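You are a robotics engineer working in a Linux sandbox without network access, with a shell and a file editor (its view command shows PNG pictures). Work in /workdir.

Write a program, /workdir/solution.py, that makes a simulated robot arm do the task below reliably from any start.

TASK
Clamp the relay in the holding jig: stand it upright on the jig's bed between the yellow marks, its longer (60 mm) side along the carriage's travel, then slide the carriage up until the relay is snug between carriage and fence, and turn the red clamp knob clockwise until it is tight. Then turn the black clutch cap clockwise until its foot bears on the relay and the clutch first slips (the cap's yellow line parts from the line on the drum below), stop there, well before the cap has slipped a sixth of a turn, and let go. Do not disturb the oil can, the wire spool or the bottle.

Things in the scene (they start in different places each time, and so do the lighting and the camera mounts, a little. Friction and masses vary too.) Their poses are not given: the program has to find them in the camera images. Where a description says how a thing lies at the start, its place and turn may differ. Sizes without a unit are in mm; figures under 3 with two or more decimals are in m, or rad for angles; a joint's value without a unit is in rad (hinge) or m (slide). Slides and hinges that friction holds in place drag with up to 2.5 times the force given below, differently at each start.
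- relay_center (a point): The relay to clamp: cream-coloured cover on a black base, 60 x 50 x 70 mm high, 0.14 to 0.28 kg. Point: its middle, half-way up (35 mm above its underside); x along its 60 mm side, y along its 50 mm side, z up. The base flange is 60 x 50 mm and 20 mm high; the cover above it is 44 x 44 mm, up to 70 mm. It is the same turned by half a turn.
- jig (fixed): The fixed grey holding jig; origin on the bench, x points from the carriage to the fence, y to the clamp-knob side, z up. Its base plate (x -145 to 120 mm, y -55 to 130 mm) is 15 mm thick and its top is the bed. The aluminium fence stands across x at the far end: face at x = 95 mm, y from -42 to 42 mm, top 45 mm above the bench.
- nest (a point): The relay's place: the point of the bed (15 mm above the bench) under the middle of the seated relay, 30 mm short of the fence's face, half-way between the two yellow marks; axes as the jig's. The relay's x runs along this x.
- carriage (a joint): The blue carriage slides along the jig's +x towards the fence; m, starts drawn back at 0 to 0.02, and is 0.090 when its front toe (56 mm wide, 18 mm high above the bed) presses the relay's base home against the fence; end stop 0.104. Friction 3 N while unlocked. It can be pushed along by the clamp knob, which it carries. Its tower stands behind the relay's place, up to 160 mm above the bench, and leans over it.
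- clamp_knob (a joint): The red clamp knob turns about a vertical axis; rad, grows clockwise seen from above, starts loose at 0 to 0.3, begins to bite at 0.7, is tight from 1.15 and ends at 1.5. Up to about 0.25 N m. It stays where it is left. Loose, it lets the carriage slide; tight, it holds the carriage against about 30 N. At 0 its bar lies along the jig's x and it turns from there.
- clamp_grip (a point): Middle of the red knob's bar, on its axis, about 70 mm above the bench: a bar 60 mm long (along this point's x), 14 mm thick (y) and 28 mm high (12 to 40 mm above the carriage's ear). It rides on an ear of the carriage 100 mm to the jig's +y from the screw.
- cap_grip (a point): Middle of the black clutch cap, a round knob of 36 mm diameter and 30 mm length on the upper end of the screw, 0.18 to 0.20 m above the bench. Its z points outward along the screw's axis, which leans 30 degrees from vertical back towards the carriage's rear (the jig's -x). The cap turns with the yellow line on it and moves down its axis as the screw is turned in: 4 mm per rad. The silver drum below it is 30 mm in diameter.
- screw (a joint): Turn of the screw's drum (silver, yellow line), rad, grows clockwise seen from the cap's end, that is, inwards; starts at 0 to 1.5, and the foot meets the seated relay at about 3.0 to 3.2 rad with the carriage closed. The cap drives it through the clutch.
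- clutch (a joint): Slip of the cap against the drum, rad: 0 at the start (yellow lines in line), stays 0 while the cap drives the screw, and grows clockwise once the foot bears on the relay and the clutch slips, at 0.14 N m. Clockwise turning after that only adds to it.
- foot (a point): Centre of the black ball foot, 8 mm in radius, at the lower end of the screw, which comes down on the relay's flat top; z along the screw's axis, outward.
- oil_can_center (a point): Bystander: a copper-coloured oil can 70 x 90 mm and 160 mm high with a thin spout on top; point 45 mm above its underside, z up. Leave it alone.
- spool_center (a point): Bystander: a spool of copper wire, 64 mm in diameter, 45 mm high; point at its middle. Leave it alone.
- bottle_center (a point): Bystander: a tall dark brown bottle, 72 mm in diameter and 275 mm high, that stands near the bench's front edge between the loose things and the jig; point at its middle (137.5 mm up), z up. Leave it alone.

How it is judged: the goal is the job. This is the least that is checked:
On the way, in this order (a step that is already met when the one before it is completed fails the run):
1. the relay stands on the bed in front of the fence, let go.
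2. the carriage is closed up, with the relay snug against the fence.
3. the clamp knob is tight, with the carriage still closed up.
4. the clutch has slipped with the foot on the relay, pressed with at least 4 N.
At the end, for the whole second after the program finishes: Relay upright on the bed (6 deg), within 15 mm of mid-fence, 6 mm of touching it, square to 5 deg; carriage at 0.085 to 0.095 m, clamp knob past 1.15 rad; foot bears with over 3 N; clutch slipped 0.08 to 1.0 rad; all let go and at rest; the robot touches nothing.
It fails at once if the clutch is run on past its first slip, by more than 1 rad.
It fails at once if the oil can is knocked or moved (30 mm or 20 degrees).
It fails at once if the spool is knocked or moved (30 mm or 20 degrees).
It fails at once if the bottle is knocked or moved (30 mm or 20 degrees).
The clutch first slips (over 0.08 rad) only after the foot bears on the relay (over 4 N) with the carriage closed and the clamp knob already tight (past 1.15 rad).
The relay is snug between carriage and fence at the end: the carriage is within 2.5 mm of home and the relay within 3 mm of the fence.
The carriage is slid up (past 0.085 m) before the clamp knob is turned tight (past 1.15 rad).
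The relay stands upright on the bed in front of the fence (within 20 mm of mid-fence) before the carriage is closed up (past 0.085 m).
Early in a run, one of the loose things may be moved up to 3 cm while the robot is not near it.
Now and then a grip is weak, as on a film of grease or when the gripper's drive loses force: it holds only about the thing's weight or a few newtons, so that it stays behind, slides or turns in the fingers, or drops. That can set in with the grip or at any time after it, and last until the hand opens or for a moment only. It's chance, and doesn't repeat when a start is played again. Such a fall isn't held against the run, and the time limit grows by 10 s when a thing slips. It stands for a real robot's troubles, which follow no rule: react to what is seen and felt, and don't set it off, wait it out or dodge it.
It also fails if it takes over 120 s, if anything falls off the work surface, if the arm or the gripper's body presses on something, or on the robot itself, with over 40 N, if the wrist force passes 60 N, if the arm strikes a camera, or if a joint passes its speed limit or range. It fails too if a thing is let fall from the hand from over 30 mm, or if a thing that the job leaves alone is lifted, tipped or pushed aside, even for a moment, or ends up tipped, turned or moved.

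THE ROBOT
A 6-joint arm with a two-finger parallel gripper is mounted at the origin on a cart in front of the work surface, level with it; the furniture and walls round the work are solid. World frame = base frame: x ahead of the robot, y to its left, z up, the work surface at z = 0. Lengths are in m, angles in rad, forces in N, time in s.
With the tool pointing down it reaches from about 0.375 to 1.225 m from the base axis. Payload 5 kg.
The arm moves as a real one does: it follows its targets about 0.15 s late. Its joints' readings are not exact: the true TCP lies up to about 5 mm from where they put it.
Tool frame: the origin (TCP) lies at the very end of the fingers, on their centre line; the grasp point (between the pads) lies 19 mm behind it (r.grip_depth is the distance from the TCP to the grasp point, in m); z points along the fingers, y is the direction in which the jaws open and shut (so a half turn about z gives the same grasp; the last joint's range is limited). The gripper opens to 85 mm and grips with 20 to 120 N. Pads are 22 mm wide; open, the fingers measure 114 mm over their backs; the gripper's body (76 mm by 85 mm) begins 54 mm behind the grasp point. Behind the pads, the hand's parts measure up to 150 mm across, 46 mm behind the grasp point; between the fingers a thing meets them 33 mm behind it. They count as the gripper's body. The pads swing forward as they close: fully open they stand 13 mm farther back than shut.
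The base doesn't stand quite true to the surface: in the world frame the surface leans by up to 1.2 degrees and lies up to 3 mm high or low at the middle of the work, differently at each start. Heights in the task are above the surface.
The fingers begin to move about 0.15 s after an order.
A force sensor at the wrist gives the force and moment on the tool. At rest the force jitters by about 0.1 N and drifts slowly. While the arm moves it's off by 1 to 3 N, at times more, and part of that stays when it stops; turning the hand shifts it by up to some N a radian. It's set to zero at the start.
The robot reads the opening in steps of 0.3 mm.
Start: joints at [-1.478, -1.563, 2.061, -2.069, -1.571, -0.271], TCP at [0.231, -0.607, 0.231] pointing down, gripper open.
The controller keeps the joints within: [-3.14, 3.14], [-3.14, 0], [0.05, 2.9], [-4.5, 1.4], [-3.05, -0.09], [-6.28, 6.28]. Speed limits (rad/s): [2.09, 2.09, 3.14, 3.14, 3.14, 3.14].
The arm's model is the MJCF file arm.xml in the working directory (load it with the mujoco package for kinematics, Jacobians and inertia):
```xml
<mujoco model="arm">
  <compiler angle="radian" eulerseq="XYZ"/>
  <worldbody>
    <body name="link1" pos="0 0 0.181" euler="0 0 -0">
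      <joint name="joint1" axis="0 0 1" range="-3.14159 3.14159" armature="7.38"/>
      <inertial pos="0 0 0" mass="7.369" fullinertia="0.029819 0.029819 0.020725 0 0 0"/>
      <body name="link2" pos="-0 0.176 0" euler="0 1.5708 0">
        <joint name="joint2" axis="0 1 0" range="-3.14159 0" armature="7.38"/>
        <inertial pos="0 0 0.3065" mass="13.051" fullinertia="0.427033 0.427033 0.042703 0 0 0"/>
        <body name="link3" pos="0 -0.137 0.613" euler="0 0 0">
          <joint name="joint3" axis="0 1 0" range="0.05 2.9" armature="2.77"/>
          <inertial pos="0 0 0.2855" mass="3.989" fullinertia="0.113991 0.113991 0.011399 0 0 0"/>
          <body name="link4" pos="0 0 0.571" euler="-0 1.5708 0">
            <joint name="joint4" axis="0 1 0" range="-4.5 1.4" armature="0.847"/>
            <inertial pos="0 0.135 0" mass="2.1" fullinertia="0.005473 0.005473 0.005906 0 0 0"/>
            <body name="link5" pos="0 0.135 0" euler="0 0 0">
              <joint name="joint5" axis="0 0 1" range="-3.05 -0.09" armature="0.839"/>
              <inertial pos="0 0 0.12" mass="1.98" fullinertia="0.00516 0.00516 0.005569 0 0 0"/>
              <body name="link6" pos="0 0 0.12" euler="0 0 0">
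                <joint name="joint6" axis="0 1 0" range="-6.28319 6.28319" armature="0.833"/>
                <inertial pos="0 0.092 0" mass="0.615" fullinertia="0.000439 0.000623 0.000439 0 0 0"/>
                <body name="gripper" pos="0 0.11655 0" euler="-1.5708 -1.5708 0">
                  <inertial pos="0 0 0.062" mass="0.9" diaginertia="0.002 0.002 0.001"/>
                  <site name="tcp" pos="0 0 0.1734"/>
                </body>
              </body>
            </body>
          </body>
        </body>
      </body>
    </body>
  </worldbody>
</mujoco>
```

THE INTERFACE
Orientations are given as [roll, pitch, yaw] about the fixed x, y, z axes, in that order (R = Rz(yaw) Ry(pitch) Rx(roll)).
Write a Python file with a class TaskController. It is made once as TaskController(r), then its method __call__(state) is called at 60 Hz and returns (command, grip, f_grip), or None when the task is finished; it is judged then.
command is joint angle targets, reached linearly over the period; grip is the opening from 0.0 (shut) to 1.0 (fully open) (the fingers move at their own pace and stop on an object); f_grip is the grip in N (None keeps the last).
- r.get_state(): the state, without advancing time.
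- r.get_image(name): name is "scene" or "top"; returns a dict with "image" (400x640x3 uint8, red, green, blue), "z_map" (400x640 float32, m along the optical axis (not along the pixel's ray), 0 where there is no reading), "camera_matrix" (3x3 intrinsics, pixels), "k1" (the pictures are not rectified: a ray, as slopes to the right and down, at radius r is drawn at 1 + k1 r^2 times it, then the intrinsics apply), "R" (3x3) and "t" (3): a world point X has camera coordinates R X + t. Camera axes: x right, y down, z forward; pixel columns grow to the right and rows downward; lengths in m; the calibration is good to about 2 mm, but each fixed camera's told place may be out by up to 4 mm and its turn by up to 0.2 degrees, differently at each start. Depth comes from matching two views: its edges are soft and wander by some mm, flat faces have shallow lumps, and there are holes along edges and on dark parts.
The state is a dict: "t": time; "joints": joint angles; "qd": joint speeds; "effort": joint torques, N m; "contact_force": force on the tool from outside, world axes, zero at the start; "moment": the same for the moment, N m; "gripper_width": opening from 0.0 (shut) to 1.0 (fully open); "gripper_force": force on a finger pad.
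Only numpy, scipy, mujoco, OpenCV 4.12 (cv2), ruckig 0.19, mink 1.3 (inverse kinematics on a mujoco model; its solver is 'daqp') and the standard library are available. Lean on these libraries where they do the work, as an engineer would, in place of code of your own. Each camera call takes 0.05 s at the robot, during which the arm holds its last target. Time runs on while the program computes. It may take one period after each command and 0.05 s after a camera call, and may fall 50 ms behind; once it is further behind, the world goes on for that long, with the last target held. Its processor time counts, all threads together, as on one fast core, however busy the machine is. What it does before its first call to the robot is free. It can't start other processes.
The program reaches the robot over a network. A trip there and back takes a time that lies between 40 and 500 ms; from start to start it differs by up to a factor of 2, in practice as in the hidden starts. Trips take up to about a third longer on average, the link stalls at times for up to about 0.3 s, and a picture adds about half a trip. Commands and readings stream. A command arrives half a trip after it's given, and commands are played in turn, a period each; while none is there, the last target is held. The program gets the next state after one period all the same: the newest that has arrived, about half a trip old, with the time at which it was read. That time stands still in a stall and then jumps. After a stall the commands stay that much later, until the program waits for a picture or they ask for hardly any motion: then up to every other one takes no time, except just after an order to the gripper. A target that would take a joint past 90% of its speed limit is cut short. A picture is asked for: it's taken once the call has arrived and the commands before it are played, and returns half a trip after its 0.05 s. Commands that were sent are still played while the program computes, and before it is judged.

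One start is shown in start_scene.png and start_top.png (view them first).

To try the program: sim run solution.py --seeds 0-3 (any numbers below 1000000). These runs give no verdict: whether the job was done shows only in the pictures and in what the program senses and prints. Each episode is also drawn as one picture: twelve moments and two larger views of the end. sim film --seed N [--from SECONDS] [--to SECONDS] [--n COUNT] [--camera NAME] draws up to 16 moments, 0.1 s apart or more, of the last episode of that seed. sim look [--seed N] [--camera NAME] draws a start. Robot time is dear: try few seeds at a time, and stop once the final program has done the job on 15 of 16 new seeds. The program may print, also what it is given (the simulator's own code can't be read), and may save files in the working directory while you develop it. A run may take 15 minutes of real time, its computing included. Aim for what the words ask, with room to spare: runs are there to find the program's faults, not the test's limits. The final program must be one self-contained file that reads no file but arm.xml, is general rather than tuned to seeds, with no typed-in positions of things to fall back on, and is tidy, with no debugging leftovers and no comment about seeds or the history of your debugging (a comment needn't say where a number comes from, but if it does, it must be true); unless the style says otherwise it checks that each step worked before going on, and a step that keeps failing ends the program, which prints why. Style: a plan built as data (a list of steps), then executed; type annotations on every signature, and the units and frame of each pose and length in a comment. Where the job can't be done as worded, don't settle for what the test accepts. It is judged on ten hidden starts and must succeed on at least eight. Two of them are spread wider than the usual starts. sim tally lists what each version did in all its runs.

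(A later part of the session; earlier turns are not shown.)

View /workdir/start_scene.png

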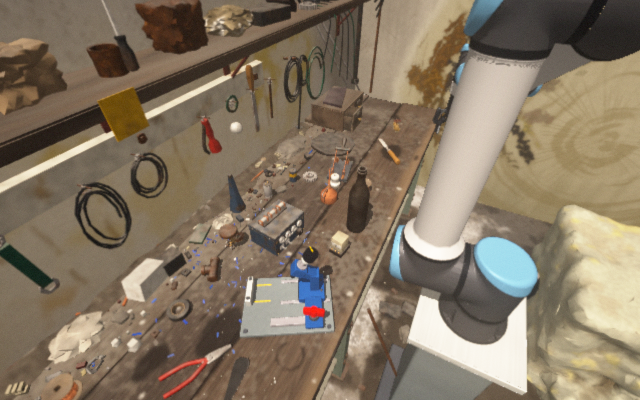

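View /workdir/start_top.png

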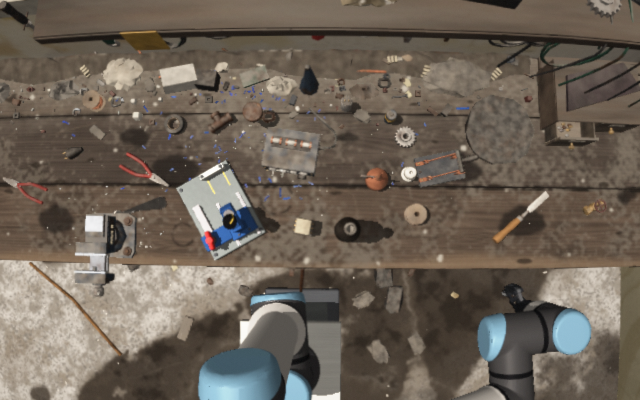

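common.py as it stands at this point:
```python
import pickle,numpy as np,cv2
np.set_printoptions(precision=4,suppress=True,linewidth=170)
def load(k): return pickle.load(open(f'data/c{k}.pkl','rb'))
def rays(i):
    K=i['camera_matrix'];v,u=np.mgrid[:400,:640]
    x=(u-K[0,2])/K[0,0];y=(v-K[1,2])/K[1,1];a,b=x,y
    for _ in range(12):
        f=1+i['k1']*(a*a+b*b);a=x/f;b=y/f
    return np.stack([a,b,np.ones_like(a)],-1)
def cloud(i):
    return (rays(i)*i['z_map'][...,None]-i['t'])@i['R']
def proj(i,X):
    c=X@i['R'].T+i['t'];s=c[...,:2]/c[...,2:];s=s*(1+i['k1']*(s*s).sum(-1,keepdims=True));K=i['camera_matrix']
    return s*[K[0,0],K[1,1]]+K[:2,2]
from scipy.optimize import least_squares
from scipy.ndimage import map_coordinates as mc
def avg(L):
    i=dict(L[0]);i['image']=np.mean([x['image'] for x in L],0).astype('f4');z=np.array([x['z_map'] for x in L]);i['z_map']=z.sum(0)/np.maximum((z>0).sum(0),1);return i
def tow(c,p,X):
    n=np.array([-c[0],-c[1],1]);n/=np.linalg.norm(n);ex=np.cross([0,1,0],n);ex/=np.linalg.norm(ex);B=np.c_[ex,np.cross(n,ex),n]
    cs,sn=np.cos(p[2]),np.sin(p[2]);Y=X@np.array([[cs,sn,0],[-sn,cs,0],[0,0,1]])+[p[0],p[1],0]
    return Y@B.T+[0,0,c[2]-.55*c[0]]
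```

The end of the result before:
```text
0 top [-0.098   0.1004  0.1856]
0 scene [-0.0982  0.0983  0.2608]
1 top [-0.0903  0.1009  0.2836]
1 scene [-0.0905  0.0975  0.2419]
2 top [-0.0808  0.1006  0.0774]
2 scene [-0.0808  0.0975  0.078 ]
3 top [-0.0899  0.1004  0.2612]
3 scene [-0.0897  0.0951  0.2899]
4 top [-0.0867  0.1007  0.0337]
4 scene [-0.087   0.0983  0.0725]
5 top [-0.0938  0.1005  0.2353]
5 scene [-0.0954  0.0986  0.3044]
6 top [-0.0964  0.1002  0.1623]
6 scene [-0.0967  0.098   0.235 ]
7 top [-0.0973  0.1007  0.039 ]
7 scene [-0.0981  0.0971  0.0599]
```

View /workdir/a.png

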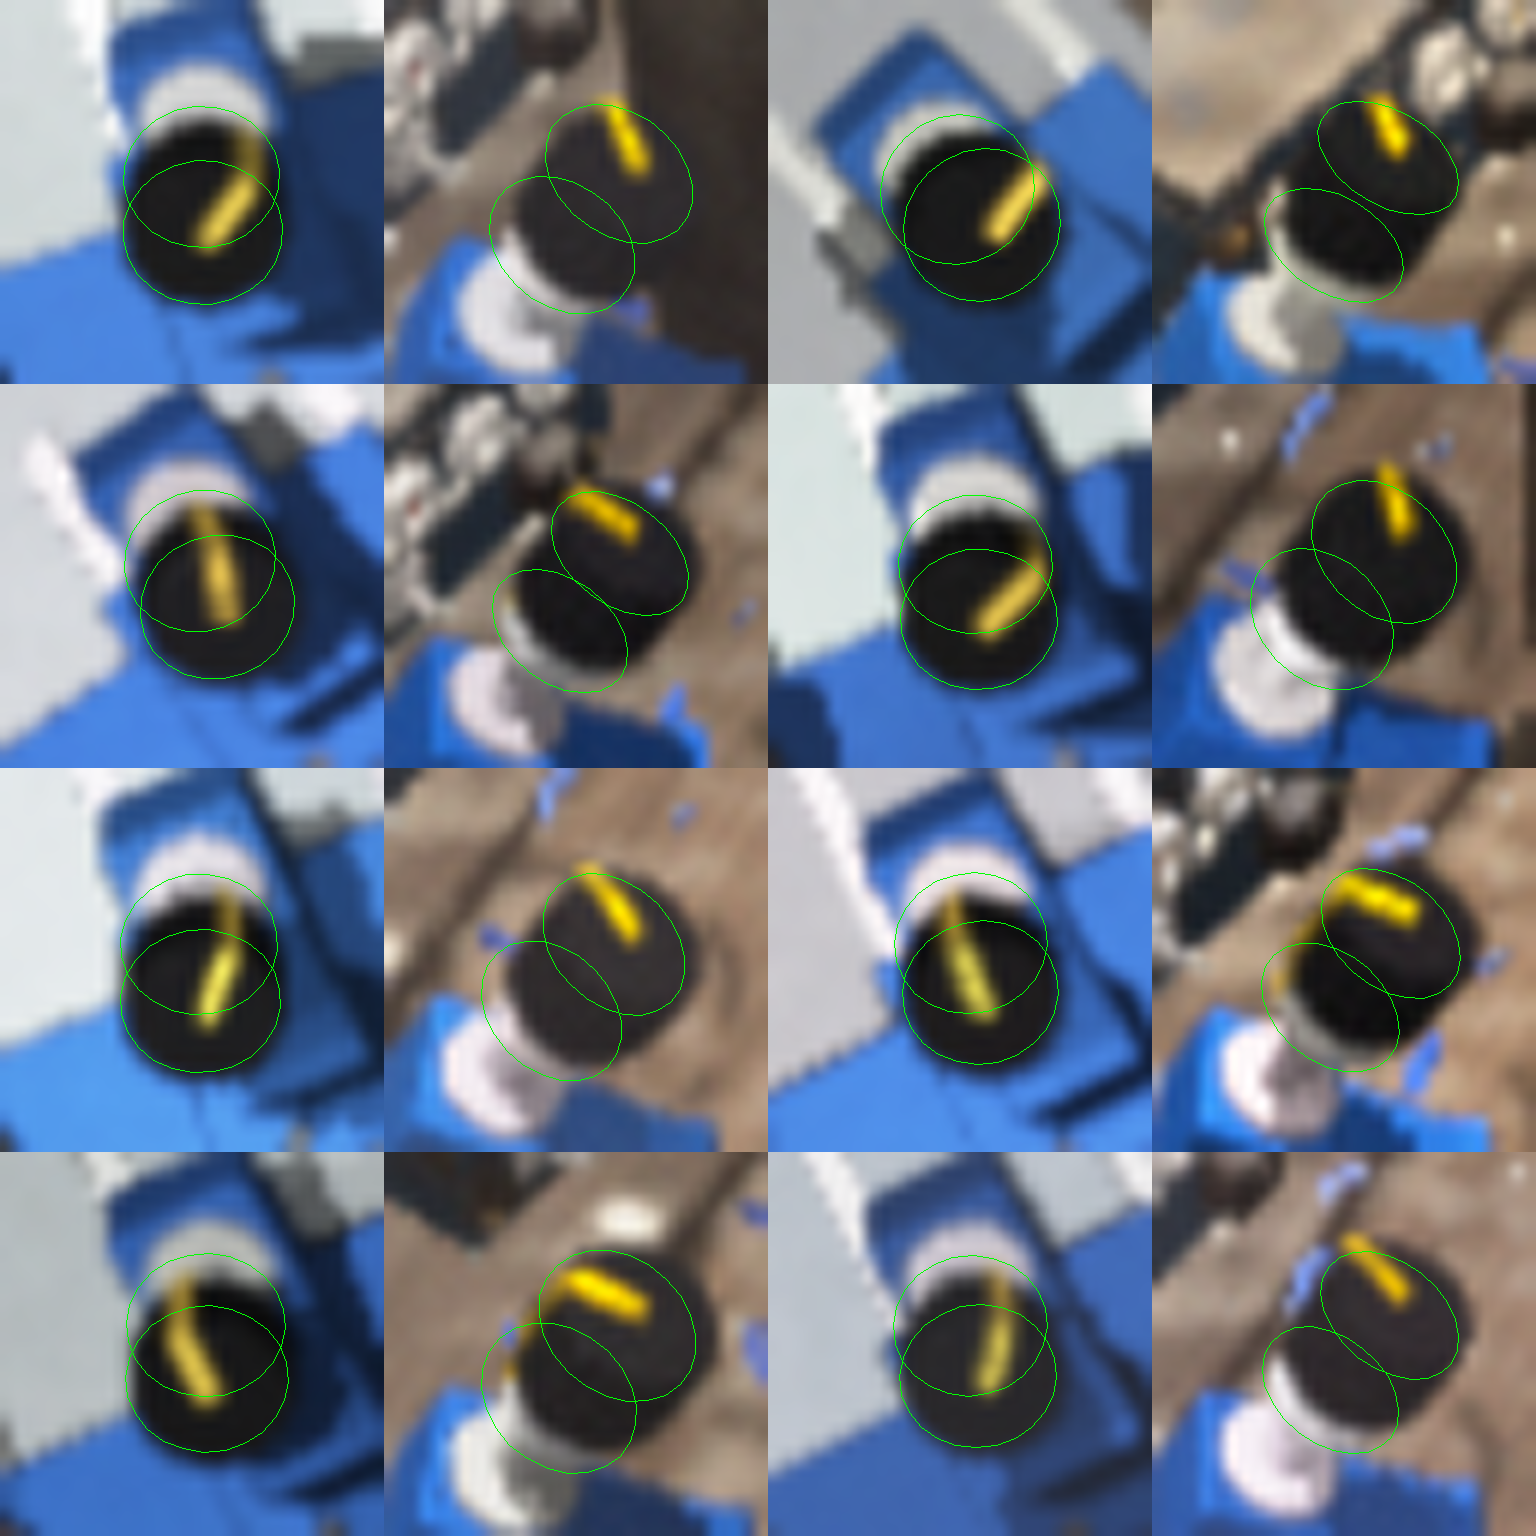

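```bash
cd /workdir; cat > p1.py <<'E'
"""Clamp the relay in the holding jig.

Units: metres, radians, newtons, seconds.
Frames: "world" is the robot's base. "jig" has its origin on the bench, x from the carriage to
the fence, y towards the clamp knob and z along the bench's normal. Everything is in the jig
frame unless its comment says otherwise.
"""
from __future__ import annotations

from collections import deque
from dataclasses import dataclass, replace
from itertools import product
from typing import Any, Callable, Generator, Optional

import cv2
import mink
import mujoco
import numpy as np
import ruckig
from scipy.ndimage import map_coordinates
from scipy.optimize import least_squares
from scipy.spatial import cKDTree
from scipy.spatial.transform import Rotation
from scipy.special import expit

Array = np.ndarray
Motion = Generator[None, None, Any]  # yields once per control period

UP = np.array([0.0, 0.0, 1.0])

# The jig (m, jig frame).
BED = 0.015
PLATE_MIDDLE = np.array([-0.0125, 0.0375, BED])
PLATE_HALF = np.array([0.1325, 0.0925])
NEST = np.array([0.065, 0.0, BED])
KNOB_Y, KNOB_Z = 0.100, 0.070
KNOB_HALF = np.array([0.030, 0.007, 0.014])
KNOB_X_OPEN, KNOB_X_HOME = -0.100, -0.010  # knob's axis with the carriage at 0 and at 0.090
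SCREW_AXIS = np.array([-0.5, 0.0, np.sqrt(0.75)])  # unit vector, outward
SCREW_LEAD = 0.004  # m/rad
CAP_RADIUS, CAP_HALF_LENGTH = 0.018, 0.015
CAP_AT_ZERO = np.array([0.004, 0.0, 0.196])  # cap's middle at screw angle 0, x from the knob
FOOT_MEETS = 3.1  # rad of screw

# The relay (m, relay frame: origin in the middle of its underside).
RELAY_HEIGHT, FLANGE_HEIGHT, COVER_HALF = 0.070, 0.020, 0.022
FLANGE_HALF = np.array([0.030, 0.025])


class StepFailed(Exception):
    """A step did not have its effect; the message says why."""


def rot_z(angle: float) -> Array:
    """Rotation matrix about z by `angle` (rad)."""
    c, s = np.cos(angle), np.sin(angle)
    return np.array([[c, -s, 0.0], [s, c, 0.0], [0.0, 0.0, 1.0]])


def nearest(angle: float, reference: float, period: float = np.pi) -> float:
    """The angle equal to `angle` modulo `period` that is nearest to `reference` (all rad)."""
    return angle - period * round((angle - reference) / period)


def box_corners(half: Array) -> Array:
    """Corners (m) of a box about the origin with the given half sizes (m)."""
    return np.array(list(product((-1, 1), repeat=3))) * half


# ------------------------------------------------------------------------------------ vision

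@dataclass(frozen=True)
class Frame:
    """A rigid transform: parent coordinates = rotation @ own coordinates + origin (m)."""
    rotation: Array
    origin: Array

    def to_parent(self, points: Array) -> Array:
        return points @ self.rotation.T + self.origin

    def from_parent(self, points: Array) -> Array:
        return (points - self.origin) @ self.rotation

    def then(self, child: Frame) -> Frame:
        return Frame(self.rotation @ child.rotation, self.to_parent(child.origin))


@dataclass(frozen=True)
class View:
    """One picture. Its methods take and give points (m) in the frame `scene`."""
    rgb: Array
    depth: Array  # m along the optical axis
    intrinsics: Array  # pixels
    k1: float
    scene: Frame  # its parent is the camera frame

    @staticmethod
    def of(shot: dict[str, Any]) -> View:
        """The view, in the world frame, of what `get_image` returned."""
        return View(shot["image"].astype(np.float32), shot["z_map"], shot["camera_matrix"],
                    shot["k1"], Frame(shot["R"], shot["t"]))

    def within(self, frame: Frame) -> View:
        return replace(self, scene=self.scene.then(frame))

    @property
    def eye(self) -> Array:
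        return self.scene.from_parent(np.zeros(3))

    def project(self, points: Array) -> Array:
        """Pixel (column, row) of each point."""
        cam = self.scene.to_parent(points)
        slope = cam[..., :2] / cam[..., 2:]
        slope = slope * (1 + self.k1 * (slope ** 2).sum(-1, keepdims=True))
        return slope * np.diag(self.intrinsics)[:2] + self.intrinsics[:2, 2]

    def lift(self, pixels: Array, depth: Array | float) -> Array:
        """The points at pixels (column, row) and depth (m along the optical axis)."""
        drawn = (pixels - self.intrinsics[:2, 2]) / np.diag(self.intrinsics)[:2]
        drawn_r2, scale = (drawn ** 2).sum(-1, keepdims=True), 1.0
        for _ in range(6):
            scale = 1 + self.k1 * drawn_r2 / scale ** 2
        rays = np.concatenate([drawn / scale, np.ones_like(scale)], -1)
        return self.scene.from_parent(rays * np.asarray(depth)[..., None])

    def on_level(self, pixel: Array, height: float) -> Array:
        """Where the ray through a pixel meets the level z = `height` (m)."""
        ray = self.lift(pixel, 1.0) - self.eye
        return self.eye + ray * (height - self.eye[2]) / ray[2]

    def cloud(self, mask: Array | bool = True) -> Array:
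        """The points of the masked pixels that have a depth."""
        rows, cols = np.nonzero((self.depth > 0) & mask)
        return self.lift(np.c_[cols, rows], self.depth[rows, cols])

    def sample(self, channel: Array, points: Array) -> Array:
        """Value of a one-channel picture at each point."""
        pixels = self.project(points)
        return map_coordinates(channel, [pixels[..., 1], pixels[..., 0]], order=1)

    def patch(self, point: Array, radius: int) -> tuple[Array, Array]:
        """Pixels (column, row) within `radius` pixels of a point, and their colours."""
        col, row = np.round(self.project(point)).astype(int)
        rows, cols = np.mgrid[row - radius:row + radius + 1, col - radius:col + radius + 1]
        rows = rows.clip(0, self.depth.shape[0] - 1).ravel()
        cols = cols.clip(0, self.depth.shape[1] - 1).ravel()
        return np.c_[cols, rows], self.rgb[rows, cols]

    def silhouette(self, corners: Array, pixels: Array) -> Array:
        """How much (0 to 1) of each pixel the convex hull of `corners` covers."""
        outline = self.project(corners)
        outline = outline[cv2.convexHull(outline.astype(np.float32), returnPoints=False)[:, 0]]
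        edges = np.roll(outline, -1, 0) - outline
        normals = np.c_[edges[:, 1], -edges[:, 0]] / np.linalg.norm(edges, axis=1)[:, None]
        outside = pixels @ normals.T - (outline * normals).sum(1)
        return expit(-outside.max(1) / 0.35)


def redness(rgb: Array) -> Array:
    other = rgb[..., 1:].max(-1)
    return np.clip((rgb[..., 0] - other) / (rgb[..., 0] + other + 20) / 0.45, 0, 1)


def yellowness(rgb: Array) -> Array:
    """Grey levels by which both red and green exceed blue."""
    return np.minimum(rgb[..., 0], rgb[..., 1]) - rgb[..., 2]


def blobs(mask: Array, least: int) -> list[Array]:
    """Masks of the connected regions with at least `least` pixels."""
    count, labels, stats, _ = cv2.connectedComponentsWithStats(mask.astype(np.uint8))
    return [labels == i for i in range(1, count) if stats[i, cv2.CC_STAT_AREA] >= least]


def fit_bench(view: View) -> Array:
    """Coefficients (a, b, c) of the bench's plane z = a x + b y + c (m, world frame)."""
    points = view.cloud()[::3]
    points = points[(points[:, 0] > 0.375) & (np.hypot(points[:, 0], points[:, 1]) < 0.85)]
    terms, plane = np.c_[points[:, :2], np.ones(len(points))], np.zeros(3)
    for band in (0.03, 0.015, 0.01, 0.008, 0.007, 0.007, 0.007):
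        near = abs(terms @ plane - points[:, 2]) < band
        plane = np.linalg.lstsq(terms[near], points[near, 2], rcond=None)[0]
    return plane


def rectangle_rim(half: Array, count: int) -> tuple[Array, Array]:
    """`count` points (m) on each side of a level rectangle, and their outward normals."""
    normals = np.repeat([[1.0, 0, 0], [0, 1, 0], [-1, 0, 0], [0, -1, 0]], count, 0)
    along = np.cross(UP, normals) * np.tile(np.linspace(-0.8, 0.8, count), 4)[:, None]
    return (normals + along) * np.append(half, 0), normals


def rim_contrast(view: View, channel: Array, half: Array, middles: Array, yaw: float) -> Array:
    """How much brighter (0 to 1) a level rectangle is than its surroundings, for each middle."""
    rim, normals = (part @ rot_z(yaw).T for part in rectangle_rim(half, 12))
    rim = rim + middles[..., None, :]
    step = view.sample(channel, rim - 0.004 * normals) - view.sample(channel, rim + 0.004 * normals)
    return np.clip(step / 50, 0, 1).mean(-1)


def fit_rectangle(view: View, channel: Array, half: Array, middle: Array,
                  yaw: float) -> tuple[Array, float, float]:
    """Snap a bright level rectangle to its edges: middle (m), yaw (rad), share of rim matched."""
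    rim, normals = rectangle_rim(half, 30)
    offsets = np.linspace(-0.008, 0.008, 33)
    terms = np.c_[normals[:, :2], np.cross(rim, normals)[:, 2]]
    for _ in range(4):
        probes = (rim[:, None] + normals[:, None] * offsets[:, None]) @ rot_z(yaw).T + middle
        profile = view.sample(channel, probes)
        fall = profile[:, :-4] - profile[:, 4:]
        weight = np.maximum(fall - 0.5 * fall.max(1, keepdims=True), 0) + 1e-9
        edge = weight @ offsets[2:-2] / weight.sum(1)
        seen = fall.max(1) > 12
        fit = least_squares(lambda x: (terms @ x - edge) * seen, np.zeros(3), loss="cauchy",
                            f_scale=0.001)
        middle, yaw = middle + rot_z(yaw)[:, :2] @ fit.x[:2], yaw + fit.x[2]
    return middle, yaw, float(np.mean(seen & (abs(fit.fun) < 0.002)))


def search_plate(view: View) -> tuple[Array, float]:
    """Rough middle (m) and yaw (rad) of the jig's plate in a view levelled with the bench."""
    blue = view.rgb[..., 2].copy()
    beside_blue = cv2.dilate((blue > 1.6 * view.rgb[..., 0] + 20).astype(np.uint8), np.ones((9, 9)))
    knob_to_middle = PLATE_MIDDLE - [[x, KNOB_Y, KNOB_Z]
                                     for x in KNOB_X_OPEN + np.arange(-0.004, 0.04, 0.004)]
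    best, found = 0.6, None
    for blob in blobs((redness(view.rgb) > 0.8) & (view.rgb[..., 0] > 90), 40):
        if not beside_blue[blob].any():
            continue
        knob = view.on_level(np.argwhere(blob).mean(0)[::-1], KNOB_Z)
        for yaw in np.arange(-np.pi, np.pi, 0.02):
            middles = knob + knob_to_middle @ rot_z(yaw).T
            scores = rim_contrast(view, blue, PLATE_HALF, middles, yaw)
            if scores.max() > best:
                best, found = scores.max(), (middles[scores.argmax()], yaw)
    if found is None:
        raise StepFailed("the jig is not in sight")
    return found


def marks_offset(view: View) -> float:
    """y (m) at which a view shows the middle between the bed's two yellow marks."""
    grid = NEST + np.stack(np.meshgrid(np.linspace(-0.02, 0.02, 21),
                                       np.linspace(-0.04, 0.04, 161), 0.0), -1)[:, :, 0]
    profile = view.sample(yellowness(view.rgb), grid).mean(1)
    middles = []
    for side in (slice(0, 80), slice(81, None)):
        level = profile[side] - np.median(profile[side])
        weight = np.maximum(level - 0.3 * level.max(), 0) + 1e-9
        middles.append(np.average(grid[side, 0, 1], weights=weight))
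    return float(np.mean(middles))


def locate_jig(views: dict[str, View]) -> dict[str, Frame]:
    """The jig's frame in the world as each camera has it; they share the rotation."""
    planes = {name: fit_bench(view) for name, view in views.items()}
    slope = np.mean(list(planes.values()), 0)[:2]
    level = Rotation.align_vectors([np.append(-slope, 1)], [UP])[0].as_matrix()
    top = views["top"].within(Frame(level, planes["top"][2] * UP))
    rough, yaw = search_plate(top)
    rough, yaw, _ = fit_rectangle(top, top.rgb[..., 2], PLATE_HALF, rough, yaw)
    rough, rotation = level @ rough, level @ rot_z(yaw)
    frames = {}
    for name, view in views.items():
        height = planes[name] @ np.append(rough[:2], 1)
        frame = Frame(rotation, np.append(rough[:2], height) - rotation[:, :2] @ PLATE_MIDDLE[:2])
        view, blue = view.within(frame), view.rgb[..., 2]
        tries = PLATE_MIDDLE + list(product(*2 * [np.linspace(-0.018, 0.018, 13)], [0]))
        middle = tries[rim_contrast(view, blue, PLATE_HALF, tries, 0.0).argmax()]
        middle, _, matched = fit_rectangle(view, blue, PLATE_HALF, middle, 0.0)
        if matched < 0.4:
            raise StepFailed(f"the jig's outline is unclear in the {name} picture")
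        shift = middle - PLATE_MIDDLE
        shift[1] += marks_offset(view.within(Frame(np.eye(3), shift)))
        frames[name] = Frame(rotation, frame.to_parent(shift))
    return frames


@dataclass(frozen=True)
class Knob:
    x: float  # m, its axis
    angle: float  # rad, clockwise from the jig's x


def locate_knob(views: list[View]) -> Knob:
    """Fit the red bar's outline in those views that show the whole of it."""
    bar = box_corners(KNOB_HALF)
    hub = np.array([[0.010 * np.cos(a), 0.010 * np.sin(a), z]
                    for a in np.arange(12) * np.pi / 6 for z in (-0.014, 0.014)])
    found = []
    for view in views:
        pixels, rgb = view.patch(np.array([(KNOB_X_OPEN + KNOB_X_HOME) / 2, KNOB_Y, KNOB_Z]), 32)
        red = redness(rgb)
        if (red > 0.8).sum() < 40:
            continue
        middle = np.median(pixels[red > 0.8], 0)
        near = np.linalg.norm(pixels - middle, axis=1) < 16
        pixels, red = pixels[near], red[near]

        def misfit(x: Array) -> Array:
            centre = np.append(x[:2], KNOB_Z)
            return np.maximum(view.silhouette(bar @ rot_z(x[2]) + centre, pixels),
                              view.silhouette(hub + centre, pixels)) - red

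        starts = [np.append(view.on_level(middle, KNOB_Z)[:2], a) for a in (0.15, 0.7, 1.3)]
        start = min(starts, key=lambda x: np.square(misfit(x)).sum())
        fit = least_squares(misfit, start, x_scale=[0.003, 0.003, 0.1], max_nfev=15)
        whole = (fit.fun > 0.6).sum() < 0.08 * (red > 0.5).sum()
        if whole and abs(fit.x[1] - KNOB_Y) < 0.005:
            found.append(fit.x)
    if not found:
        raise StepFailed("the clamp knob is not in sight")
    x, _, angle = np.mean(found, 0)
    return Knob(x, angle)


def cap_middle(knob_x: float, angle: float) -> Array:
    """Middle of the cap (m) for the knob's x (m) and the cap's turn (rad)."""
    return CAP_AT_ZERO + [knob_x, 0, 0] - SCREW_LEAD * min(angle, FOOT_MEETS) * SCREW_AXIS


def locate_cap_line(views: list[View], knob_x: float) -> float:
    """Turn of the cap (rad, clockwise, screw plus slip) from the yellow line on it."""
    uphill = np.cross([0, 1, 0], SCREW_AXIS)
    face = np.array(list(product((-0.003, CAP_RADIUS), (-0.0022, 0.0022), [CAP_HALF_LENGTH])))
    flank = np.array(list(product([CAP_RADIUS], (-0.002, 0.002), (-0.013, CAP_HALF_LENGTH))))
    found = []
    for view in views:
        pixels, rgb = view.patch(cap_middle(knob_x, 2.0) + CAP_HALF_LENGTH * SCREW_AXIS, 11)
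        yellow = np.maximum(yellowness(rgb) - 0.2 * rgb[:, 0], 0)
        if yellow.max() < 30:
            continue
        yellow /= yellow.max()

        def misfit(x: Array) -> Array:
            axes = np.c_[uphill, [0, 1, 0], SCREW_AXIS] @ rot_z(-x[0])
            middle = cap_middle(knob_x, x[0]) + np.append(x[1:], 0)
            drawn = view.silhouette(face @ axes.T + middle, pixels)
            if axes[:, 0] @ (view.eye - middle) > 0.1:
                drawn = np.maximum(drawn, 0.5 * view.silhouette(flank @ axes.T + middle, pixels))
            return np.append(drawn - yellow, x[1:] / 0.004)

        start = min((np.array([a, 0, 0]) for a in np.arange(-0.4, 5.5, 0.15)),
                    key=lambda x: np.square(misfit(x)).sum())
        fit = least_squares(misfit, start, x_scale=[0.1, 0.002, 0.002], max_nfev=15)
        DBG.append((fit.x, 2 * fit.cost / np.square(yellow).sum()))
        if 2 * fit.cost < 0.35 * np.square(yellow).sum():
            found.append(fit.x[0])
    if not found:
        raise StepFailed("the cap's yellow line is not in sight")
    return float(np.mean(found))

DBG = []
E
cat > t1.py <<'E'
from common import load,np,cv2
from p1 import *
import time
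for k in range(8):
  for j in (0,):
    d=load(k);V={n:View.of(d[n][j]) for n in('top','scene')}
    t=time.process_time();F=locate_jig(V);t1=time.process_time()
    V={n:V[n].within(F[n]) for n in V}
    ks=[locate_knob([v]) for v in V.values()];t2=time.process_time();DBG.clear()
    a=locate_cap_line(list(V.values()),np.mean([x.x for x in ks]));t3=time.process_time()
    print(k,F['top'].origin,F['scene'].origin-F['top'].origin,np.array([[x.x,x.angle] for x in ks]).ravel(),np.array([t1-t,t2-t1,t3-t2]))
    print('     ',*[np.append(*x) for x in DBG])
E
OMP_NUM_THREADS=1 python t1.py
```

```text
0 [0.5752 0.1695 0.0052] [-0.008   0.0008  0.0029] [-0.0983  0.184  -0.0984  0.2502] [0.1678 0.0292 0.0245]
      [ 0.9035 -0.     -0.0014  0.1068] [ 1.0403 -0.0004 -0.0006  0.1535]
1 [ 0.6019  0.1993 -0.0032] [ 0.0047 -0.0045 -0.0012] [-0.0911  0.2711 -0.0906  0.238 ] [0.1535 0.0194 0.029 ]
      [ 1.4347 -0.0013 -0.0008  0.1917] [ 1.6014 -0.0005  0.0001  0.1519]
Traceback (most recent call last):
  File "/workdir/t1.py", line 9, in <module>
    ks=[locate_knob([v]) for v in V.values()];t2=time.process_time();DBG.clear()
        ~~~~~~~~~~~^^^^^
  File "/workdir/p1.py", line 312, in locate_knob
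    raise StepFailed("the clamp knob is not in sight")
p1.StepFailed: the clamp knob is not in sight
```

```bash
cd /workdir; sed -i 's/^        if whole and abs/        print("   knob",fit.x,whole,marks_offset(view),(fit.fun > 0.6).sum(),(red > 0.5).sum())\n&/; s/^        shift\[1\] += marks.*/        print("  marks",marks_offset(view.within(Frame(np.eye(3), shift))),matched)\n&/' p1.py; sed -i 's/ks=\[locate_knob(\[v\]) for v in V.values()\]/ks=[locate_knob(list(V.values()))]/' t1.py; OMP_NUM_THREADS=1 python t1.py
```

```text
  marks 1.989819651886625e-05 0.9416666666666667
  marks -0.0016483881536944345 0.725
   knob [-0.0983  0.0997  0.184 ] True -1.5855601684031106e-08 5 116
   knob [-0.0984  0.0997  0.2502] True 8.071597694000315e-06 13 186
0 [0.5752 0.1695 0.0052] [-0.008   0.0008  0.0029] [-0.0983  0.2171] [0.1691 0.0328 0.0249]
      [ 0.9035 -0.     -0.0014  0.1068] [ 1.0403 -0.0004 -0.0006  0.1535]
  marks 5.589921643987111e-06 0.9166666666666666
  marks -0.0015561604022023643 0.8083333333333333
   knob [-0.0911  0.1     0.2711] True 1.4647793303117218e-07 3 117
   knob [-0.0906  0.1006  0.238 ] True 1.6536386050255286e-06 12 189
1 [ 0.6019  0.1993 -0.0032] [ 0.0047 -0.0045 -0.0012] [-0.0908  0.2545] [0.157  0.0254 0.0295]
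      [ 1.4347 -0.0013 -0.0008  0.1917] [ 1.6014 -0.0005  0.0001  0.1519]
  marks -0.00039427654953136555 0.925
  marks -0.0017602877612037417 0.8333333333333334
   knob [-0.0809  0.1003  0.0832] True -2.0081709357633315e-06 5 111
   knob [-0.0805  0.1006  0.0779] False -3.2292296443317547e-06 16 175
2 [ 0.5596  0.1575 -0.0087] [0.0015 0.0013 0.0087] [-0.0809  0.0832] [0.1492 0.0313 0.0225]
      [ 0.4535  0.0004 -0.0012  0.1109] [0.5509 0.0001 0.0001 0.2082]
  marks 0.00023180725462791998 0.925
  marks -0.0032327298447986756 0.7416666666666667
   knob [-0.0902  0.0993  0.2526] False 2.446222791829822e-07 10 109
   knob [-0.0908  0.0993  0.2854] False -6.302136223365618e-07 17 194
Traceback (most recent call last):
  File "/workdir/t1.py", line 9, in <module>
    ks=[locate_knob(list(V.values()))];t2=time.process_time();DBG.clear()
        ~~~~~~~~~~~^^^^^^^^^^^^^^^^^^
  File "/workdir/p1.py", line 314, in locate_knob
    raise StepFailed("the clamp knob is not in sight")
p1.StepFailed: the clamp knob is not in sight
```

```bash
cd /workdir; sed -i '/print("  /d' p1.py; cat > t2.py <<'E'
from common import load,np,cv2,avg
from p1 import *
VS=[]
for k in range(8):
    d=load(k);V={n:View.of(avg(d[n])) for n in('top','scene')};F=locate_jig(V);VS.append([V[n].within(F[n]) for n in V])
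kx=[-.0983,-.091,-.081,-.090,-.087,-.094,-.0964,-.0975];ka=[.2,.25,.08,.26,.05,.26,.2,.05]
PP=[[v.patch(np.array([kx[k],.1,.07]),15) for v in VS[k]] for k in range(8)]
def f(x):
    hx,hy,hz,zc,hr,h0,h1=x[:7];o=[]
    hub=np.array([[hr*np.cos(a),hr*np.sin(a),z] for a in np.arange(12)*np.pi/6 for z in(h0,h1)])
    for k in range(8):
        c=np.array([x[7+k],.1,zc])
        for v,(p,rgb) in zip(VS[k],PP[k]):
            o.append(np.maximum(v.silhouette(box_corners([hx,hy,hz])@rot_z(x[15+k])+c,p),v.silhouette(hub+c,p))-redness(rgb))
    return np.concatenate(o)
r=least_squares(f,[.03,.007,.014,.07,.01,-.014,.014,*kx,*ka],x_scale=[.002]*15+[.1]*8,max_nfev=20);print(r.x,r.cost);kx=r.x[7:15]
B=np.c_[np.cross([0,1,0],SCREW_AXIS),[0,1,0],SCREW_AXIS]
PP=[[v.patch(np.array([kx[k]-.003,0,.205]),11) for v in VS[k]] for k in range(8)]
def yl(rgb):
    y=np.maximum(yellowness(rgb)-.2*rgb[:,0],0);return y/y.max()
def f(x):
    cx,cz,r0,r1,w,fl,f0,fw=x[:8];o=[]
    for k in range(8):
        a=x[8+k];m=np.array([kx[k]+cx,0,cz])-.004*a*SCREW_AXIS;A=B@rot_z(-a)
        for v,(p,rgb) in zip(VS[k],PP[k]):
            dr=v.silhouette(np.array(list(product((r0,r1),(-w,w),[.015])))@A.T+m,p)
            if A[:,0]@(v.eye-m)>0: dr=np.maximum(dr,fl*v.silhouette(np.array(list(product([.018],(-fw,fw),(f0,.015))))@A.T+m,p))
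            o.append(dr-yl(rgb))
    return np.concatenate(o)
r=least_squares(f,[.004,.196,-.003,.018,.0022,.5,-.013,.002,1,1.5,.5,1.1,.6,.1,.1,.6],x_scale=[.002]*5+[.2,.002,.002]+[.1]*8,max_nfev=30);print(r.x,r.cost)
# cap silhouette from darkness, top view plus the scene views with a light background
an=np.arange(24)*np.pi/12;cyl=np.array([[.018*np.cos(a),.018*np.sin(a),z] for a in an for z in(-.015,.015)])@B.T
ims=[]
for k in range(8):
    for v in VS[k]:
        m=np.array([kx[k]+r.x[0],0,r.x[1]])-.004*r.x[8+k]*SCREW_AXIS
        u,w=v.project(m).astype(int);o=cv2.resize(v.rgb[w-16:w+16,u-16:u+16].clip(0,255).astype('u1'),(384,384),interpolation=cv2.INTER_CUBIC)
        cv2.polylines(o,[cv2.convexHull(((v.project(cyl+m)-[u-16,w-16]+.5)*12).astype('i4'))],True,(0,255,0));ims.append(o)
cv2.imwrite('a.png',np.vstack([np.hstack(ims[j:j+4]) for j in range(0,16,4)])[...,::-1])
E
python t2.py
```

View /workdir/a.png

```text
[ 0.0284  0.0053  0.0124  0.0703  0.0104 -0.013   0.0123 -0.0985 -0.0907 -0.0805 -0.091  -0.0876 -0.0958 -0.0979 -0.098   0.2084  0.2864  0.0882  0.2527  0.0369  0.257
  0.1888  0.0413] 49.999445578998866
[ 0.0028  0.1952  0.0011  0.018   0.0028  0.5042 -0.0099  0.003   0.9233  1.4737  0.4839  1.1204  0.7561  0.1589  0.0937  0.787 ] 5.295918203642618
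```

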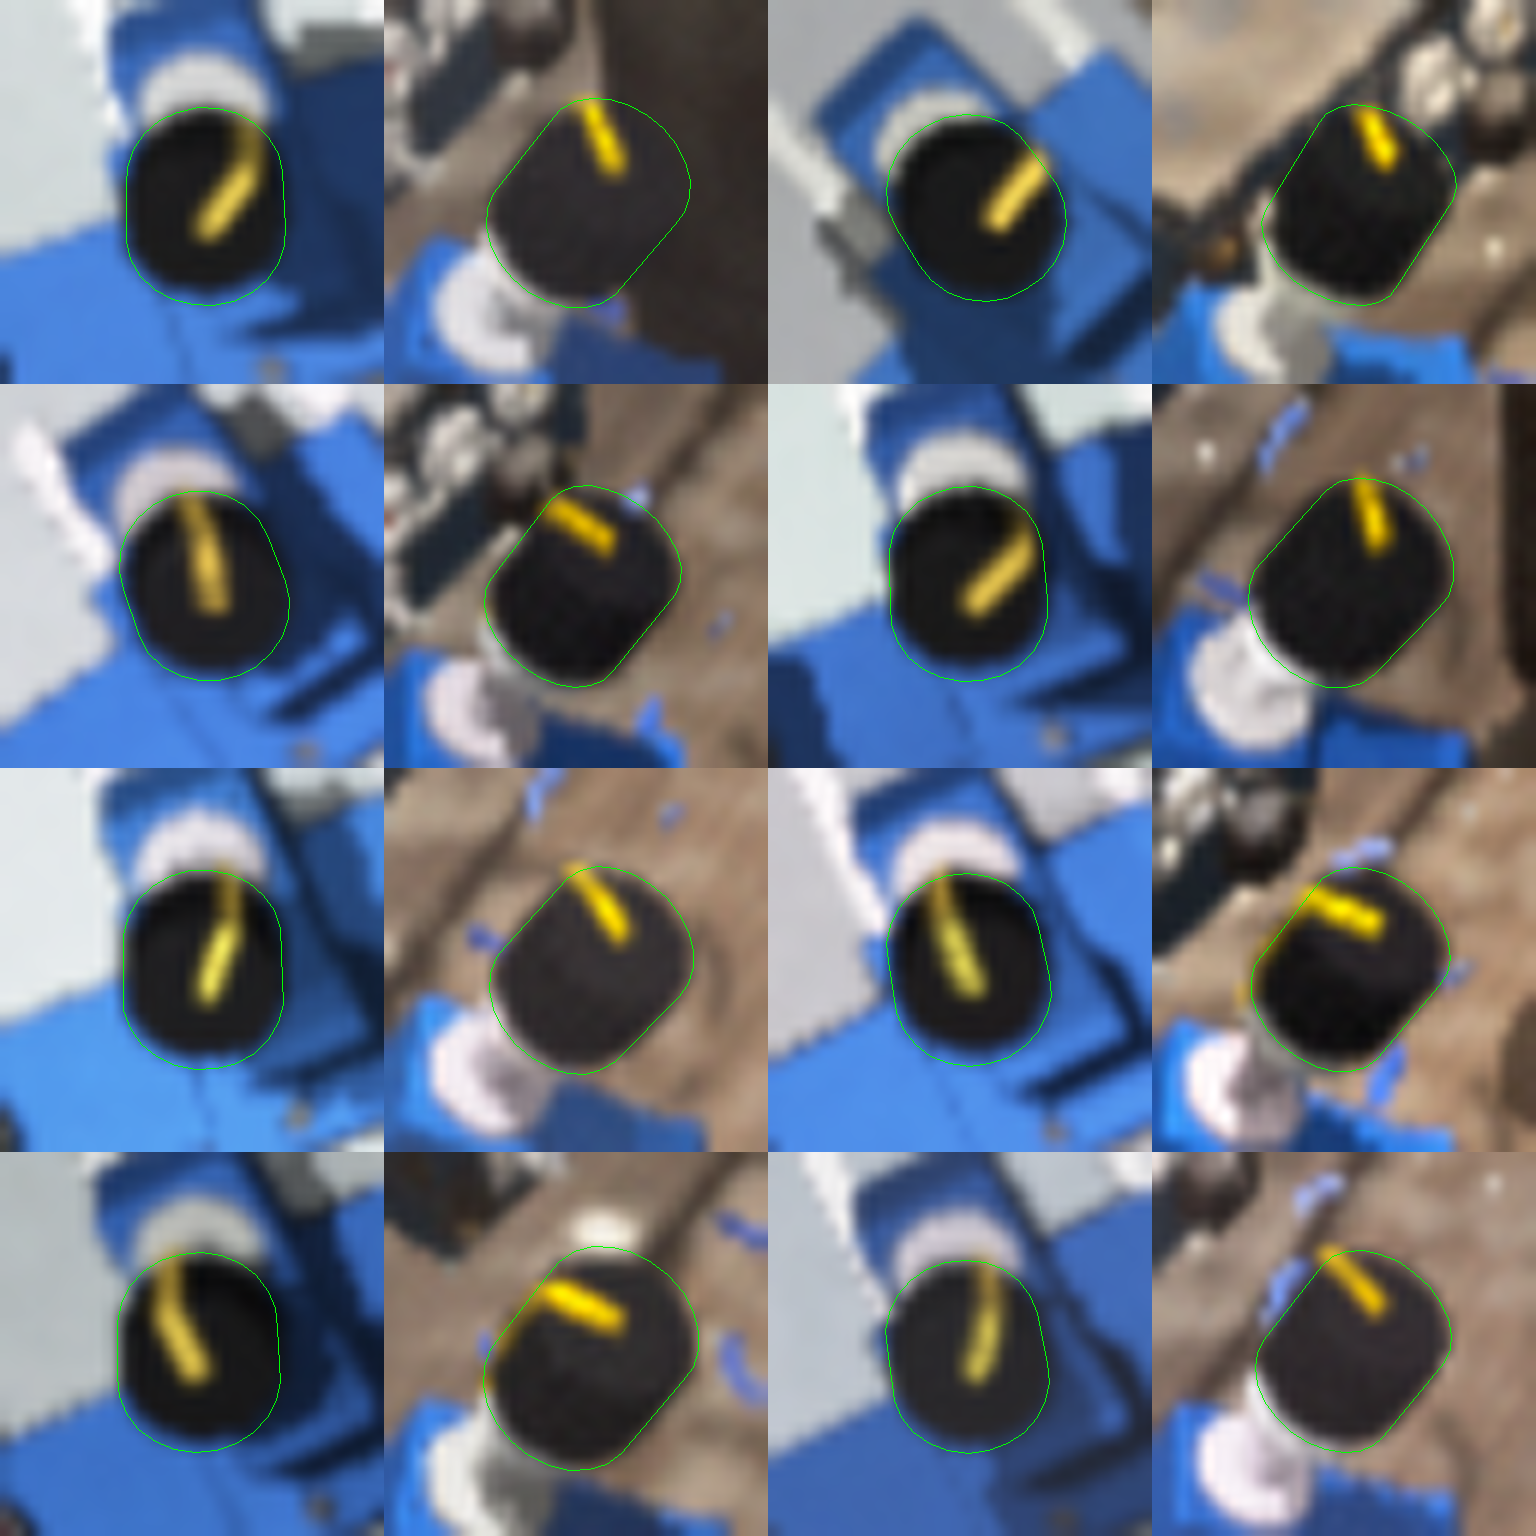

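```bash
cd /workdir; python - <<'E'
s=open('p1.py').read()
s=s.replace("KNOB_HALF = np.array([0.030, 0.007, 0.014])\n","KNOB_LENGTH = 0.060\n")
s=s.replace("bar = box_corners(KNOB_HALF)","bar = box_corners(np.array([0.0284, 0.0053, 0.0124]))  # as far as it shows fully red")
s=s.replace("for z in (-0.014, 0.014)])","for z in (-0.0125, 0.0125)])")
s=s.replace("np.array([0.004, 0.0, 0.196])","np.array([0.003, 0.0, 0.195])")
s=s.replace("(-0.003, CAP_RADIUS), (-0.0022, 0.0022)","(0.001, CAP_RADIUS), (-0.0028, 0.0028)").replace("(-0.002, 0.002), (-0.013, CAP_H","(-0.003, 0.003), (-0.010, CAP_H").replace("(view.eye - middle) > 0.1","(view.eye - middle) > 0")
s=s.replace("\nDBG = []\n",'''

@dataclass(frozen=True)
class Relay:
    base: Array  # m, middle of its underside
    yaw: float  # rad, direction of its long side, modulo half a turn


def terminal_score(view: View, relay: Relay) -> float:
    """How clearly (grey levels) a row of brass terminals shows on the ledge at either end."""
    brass = 2 * view.rgb[..., 0] - view.rgb[..., 2]
    across = np.array([-0.015, 0.0, 0.015, -0.0075, 0.0075])
    scores = []
    for end in (-0.026, 0.026):
        row = np.c_[np.full(5, end), across, np.full(5, FLANGE_HEIGHT + 0.003)]
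        levels = view.sample(brass, row @ rot_z(relay.yaw).T + relay.base)
        scores.append(levels[:3].mean() - levels[3:].mean())
    return max(scores)


def locate_relay(view: View) -> Relay:
    """Find the upright relay by its square cream top, seen from above."""
    red, green, blue = np.moveaxis(view.rgb, -1, 0)
    cream = (green > 130) & (green > 0.91 * red) & (yellowness(view.rgb) > 0.05 * green)
    half, best, found = np.full(2, COVER_HALF), 0.6, None
    for blob in blobs(cv2.erode(cream.astype(np.uint8), np.ones((3, 3))), 60):
        points = view.cloud(blob)
        if not 30 < len(points) < 400 or not 0.055 < np.median(points[:, 2]) < 0.2:
            continue
        middle = view.on_level(np.argwhere(blob).mean(0)[::-1], RELAY_HEIGHT)
        yaw = max(np.arange(0, np.pi / 2, 0.1),
                  key=lambda a: rim_contrast(view, green, half, middle, a))
        middle, yaw, matched = fit_rectangle(view, green, half, middle, yaw)
        DBG.append((middle,yaw,matched,np.median(points[:, 2]),view.rgb[blob].mean(0),len(points)))
        if matched > best:
            best, found = matched, Relay(middle - RELAY_HEIGHT * UP, yaw)
    if found is None:
        raise StepFailed("the relay is not in sight")
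    DBG.append([terminal_score(view,r) for r in (found, replace(found, yaw=found.yaw + np.pi / 2))])
    return max(found, replace(found, yaw=found.yaw + np.pi / 2),
               key=lambda relay: terminal_score(view, relay))

DBG = []
''')
open('p1.py','w').write(s)
E
cat > t1.py <<'E'
from common import load,np,cv2
from p1 import *
import time
for k in range(8):
  for j in (0,):
    d=load(k);V={n:View.of(d[n][j]) for n in('top','scene')}
    F=locate_jig(V)
    V={n:V[n].within(F[n]) for n in V}
    ks=[locate_knob([v]) for v in V.values()];DBG.clear()
    a=locate_cap_line(list(V.values()),np.mean([x.x for x in ks]))
    print(k,np.array([[x.x,x.angle] for x in ks]).ravel(),*[np.append(*x) for x in DBG]);DBG.clear()
    t=time.process_time();r=locate_relay(V['top']);print('   ',time.process_time()-t,np.degrees(nearest(r.yaw+np.arctan2(*F['top'].rotation[1::-1,0]),0)))
    for x in DBG:print('      ',np.hstack(x))
E
OMP_NUM_THREADS=1 python t1.py
```

```text
0 [-0.0982  0.2052 -0.0984  0.2105] [ 0.9221 -0.      0.0001  0.0369] [ 1.0281 -0.0003  0.0005  0.0847]
    0.057699682999999946 -16.504162447562397
       [  0.018   -0.177    0.07     1.0388   0.1917   0.092  154.7713 146.938  136.0349 256.    ]
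       [ -0.2056  -0.4597   0.07     0.9494   0.975    0.0676 232.523  225.5    200.9828 166.    ]
       [ 1.2892 95.9344]
1 [-0.0911  0.2956 -0.0905  0.2796] [ 1.414  -0.0004 -0.0004  0.0559] [1.6013 0.0003 0.0005 0.0713]
    0.060802102999999996 38.91974332514442
       [  0.3448  -0.0918   0.07     0.9818   0.25     0.0795 233.1292 228.8229 214.166  268.    ]
       [ -0.0431  -0.2212   0.07     0.6213   0.2583   0.0856 150.5938 145.9792 135.8438  82.    ]
       [ -0.2759  -0.227    0.07    -0.0756   0.9333   0.064  229.9272 219.0331 186.0132 148.    ]
       [56.7792 -0.3884]
2 [-0.0809  0.0848 -0.0804  0.1007] [ 0.4652 -0.0002 -0.0004  0.0639] [ 0.5443 -0.0004  0.0003  0.081 ]
    0.043117917000000006 4.735460790214915
       [ -0.01    -0.2062   0.07     0.5609   0.0583   0.0963 156.5714 147.9524 139.0476  62.    ]
       [ -0.2601  -0.2538   0.07     1.0612   0.9083   0.0728 229.7427 221.883  198.8772 164.    ]
       [ 4.5533 75.2599]
3 [-0.0904  0.2542 -0.0908  0.2523] [ 1.1739  0.0004 -0.0002  0.0809] [ 1.1585 -0.0003  0.      0.076 ]
    0.057839611999999985 -12.056114359395417
       [ -0.0385  -0.4589   0.07     0.9941   1.       0.0649 239.8447 233.3416 210.4596 159.    ]
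       [  0.0441  -0.1943   0.07     1.0007   0.15     0.0879 162.1433 152.8537 140.2683 327.    ]
       [-4.1897 72.1175]
4 [-0.0869  0.034  -0.088   0.045 ] [ 0.7589 -0.0001 -0.      0.0425] [ 0.719  -0.0007 -0.0002  0.1151]
    0.030916103000000028 22.59203682137252
       [ -0.104   -0.3862   0.07     0.0333   0.9583   0.0655 245.5568 241.0398 223.9886 175.    ]
       [74.9115  0.0191]
5 [-0.0951  0.24   -0.0959  0.2636] [ 0.1336 -0.0003 -0.0004  0.0338] [ 0.0913  0.     -0.0012  0.0788]
    0.016780645000000094 -44.95532406043605
       [ -0.2739  -0.3734   0.07     0.3345   1.       0.0654 243.5946 235.8378 211.8784 147.    ]
       [-1.4454 85.6043]
6 [-0.0974  0.1737 -0.0978  0.1943] [ 0.0937 -0.0002 -0.      0.0483] [ 0.0551 -0.0002  0.      0.0934]
    0.019261047000000087 25.279864060684424
       [ -0.2461  -0.3093   0.07     0.0108   0.9833   0.0668 222.1187 212.1562 186.3625 156.    ]
       [68.5273  7.0424]
7 [-0.0976  0.0489 -0.0981  0.0396] [ 0.7632 -0.0003 -0.0002  0.0564] [ 0.8208 -0.     -0.0006  0.0736]
    0.015282515999999635 -77.38352901744055
       [ -0.1312  -0.3781   0.07     1.2945   1.       0.0663 221.9177 212.1835 189.3608 154.    ]
       [80.1023 -3.5115]
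```

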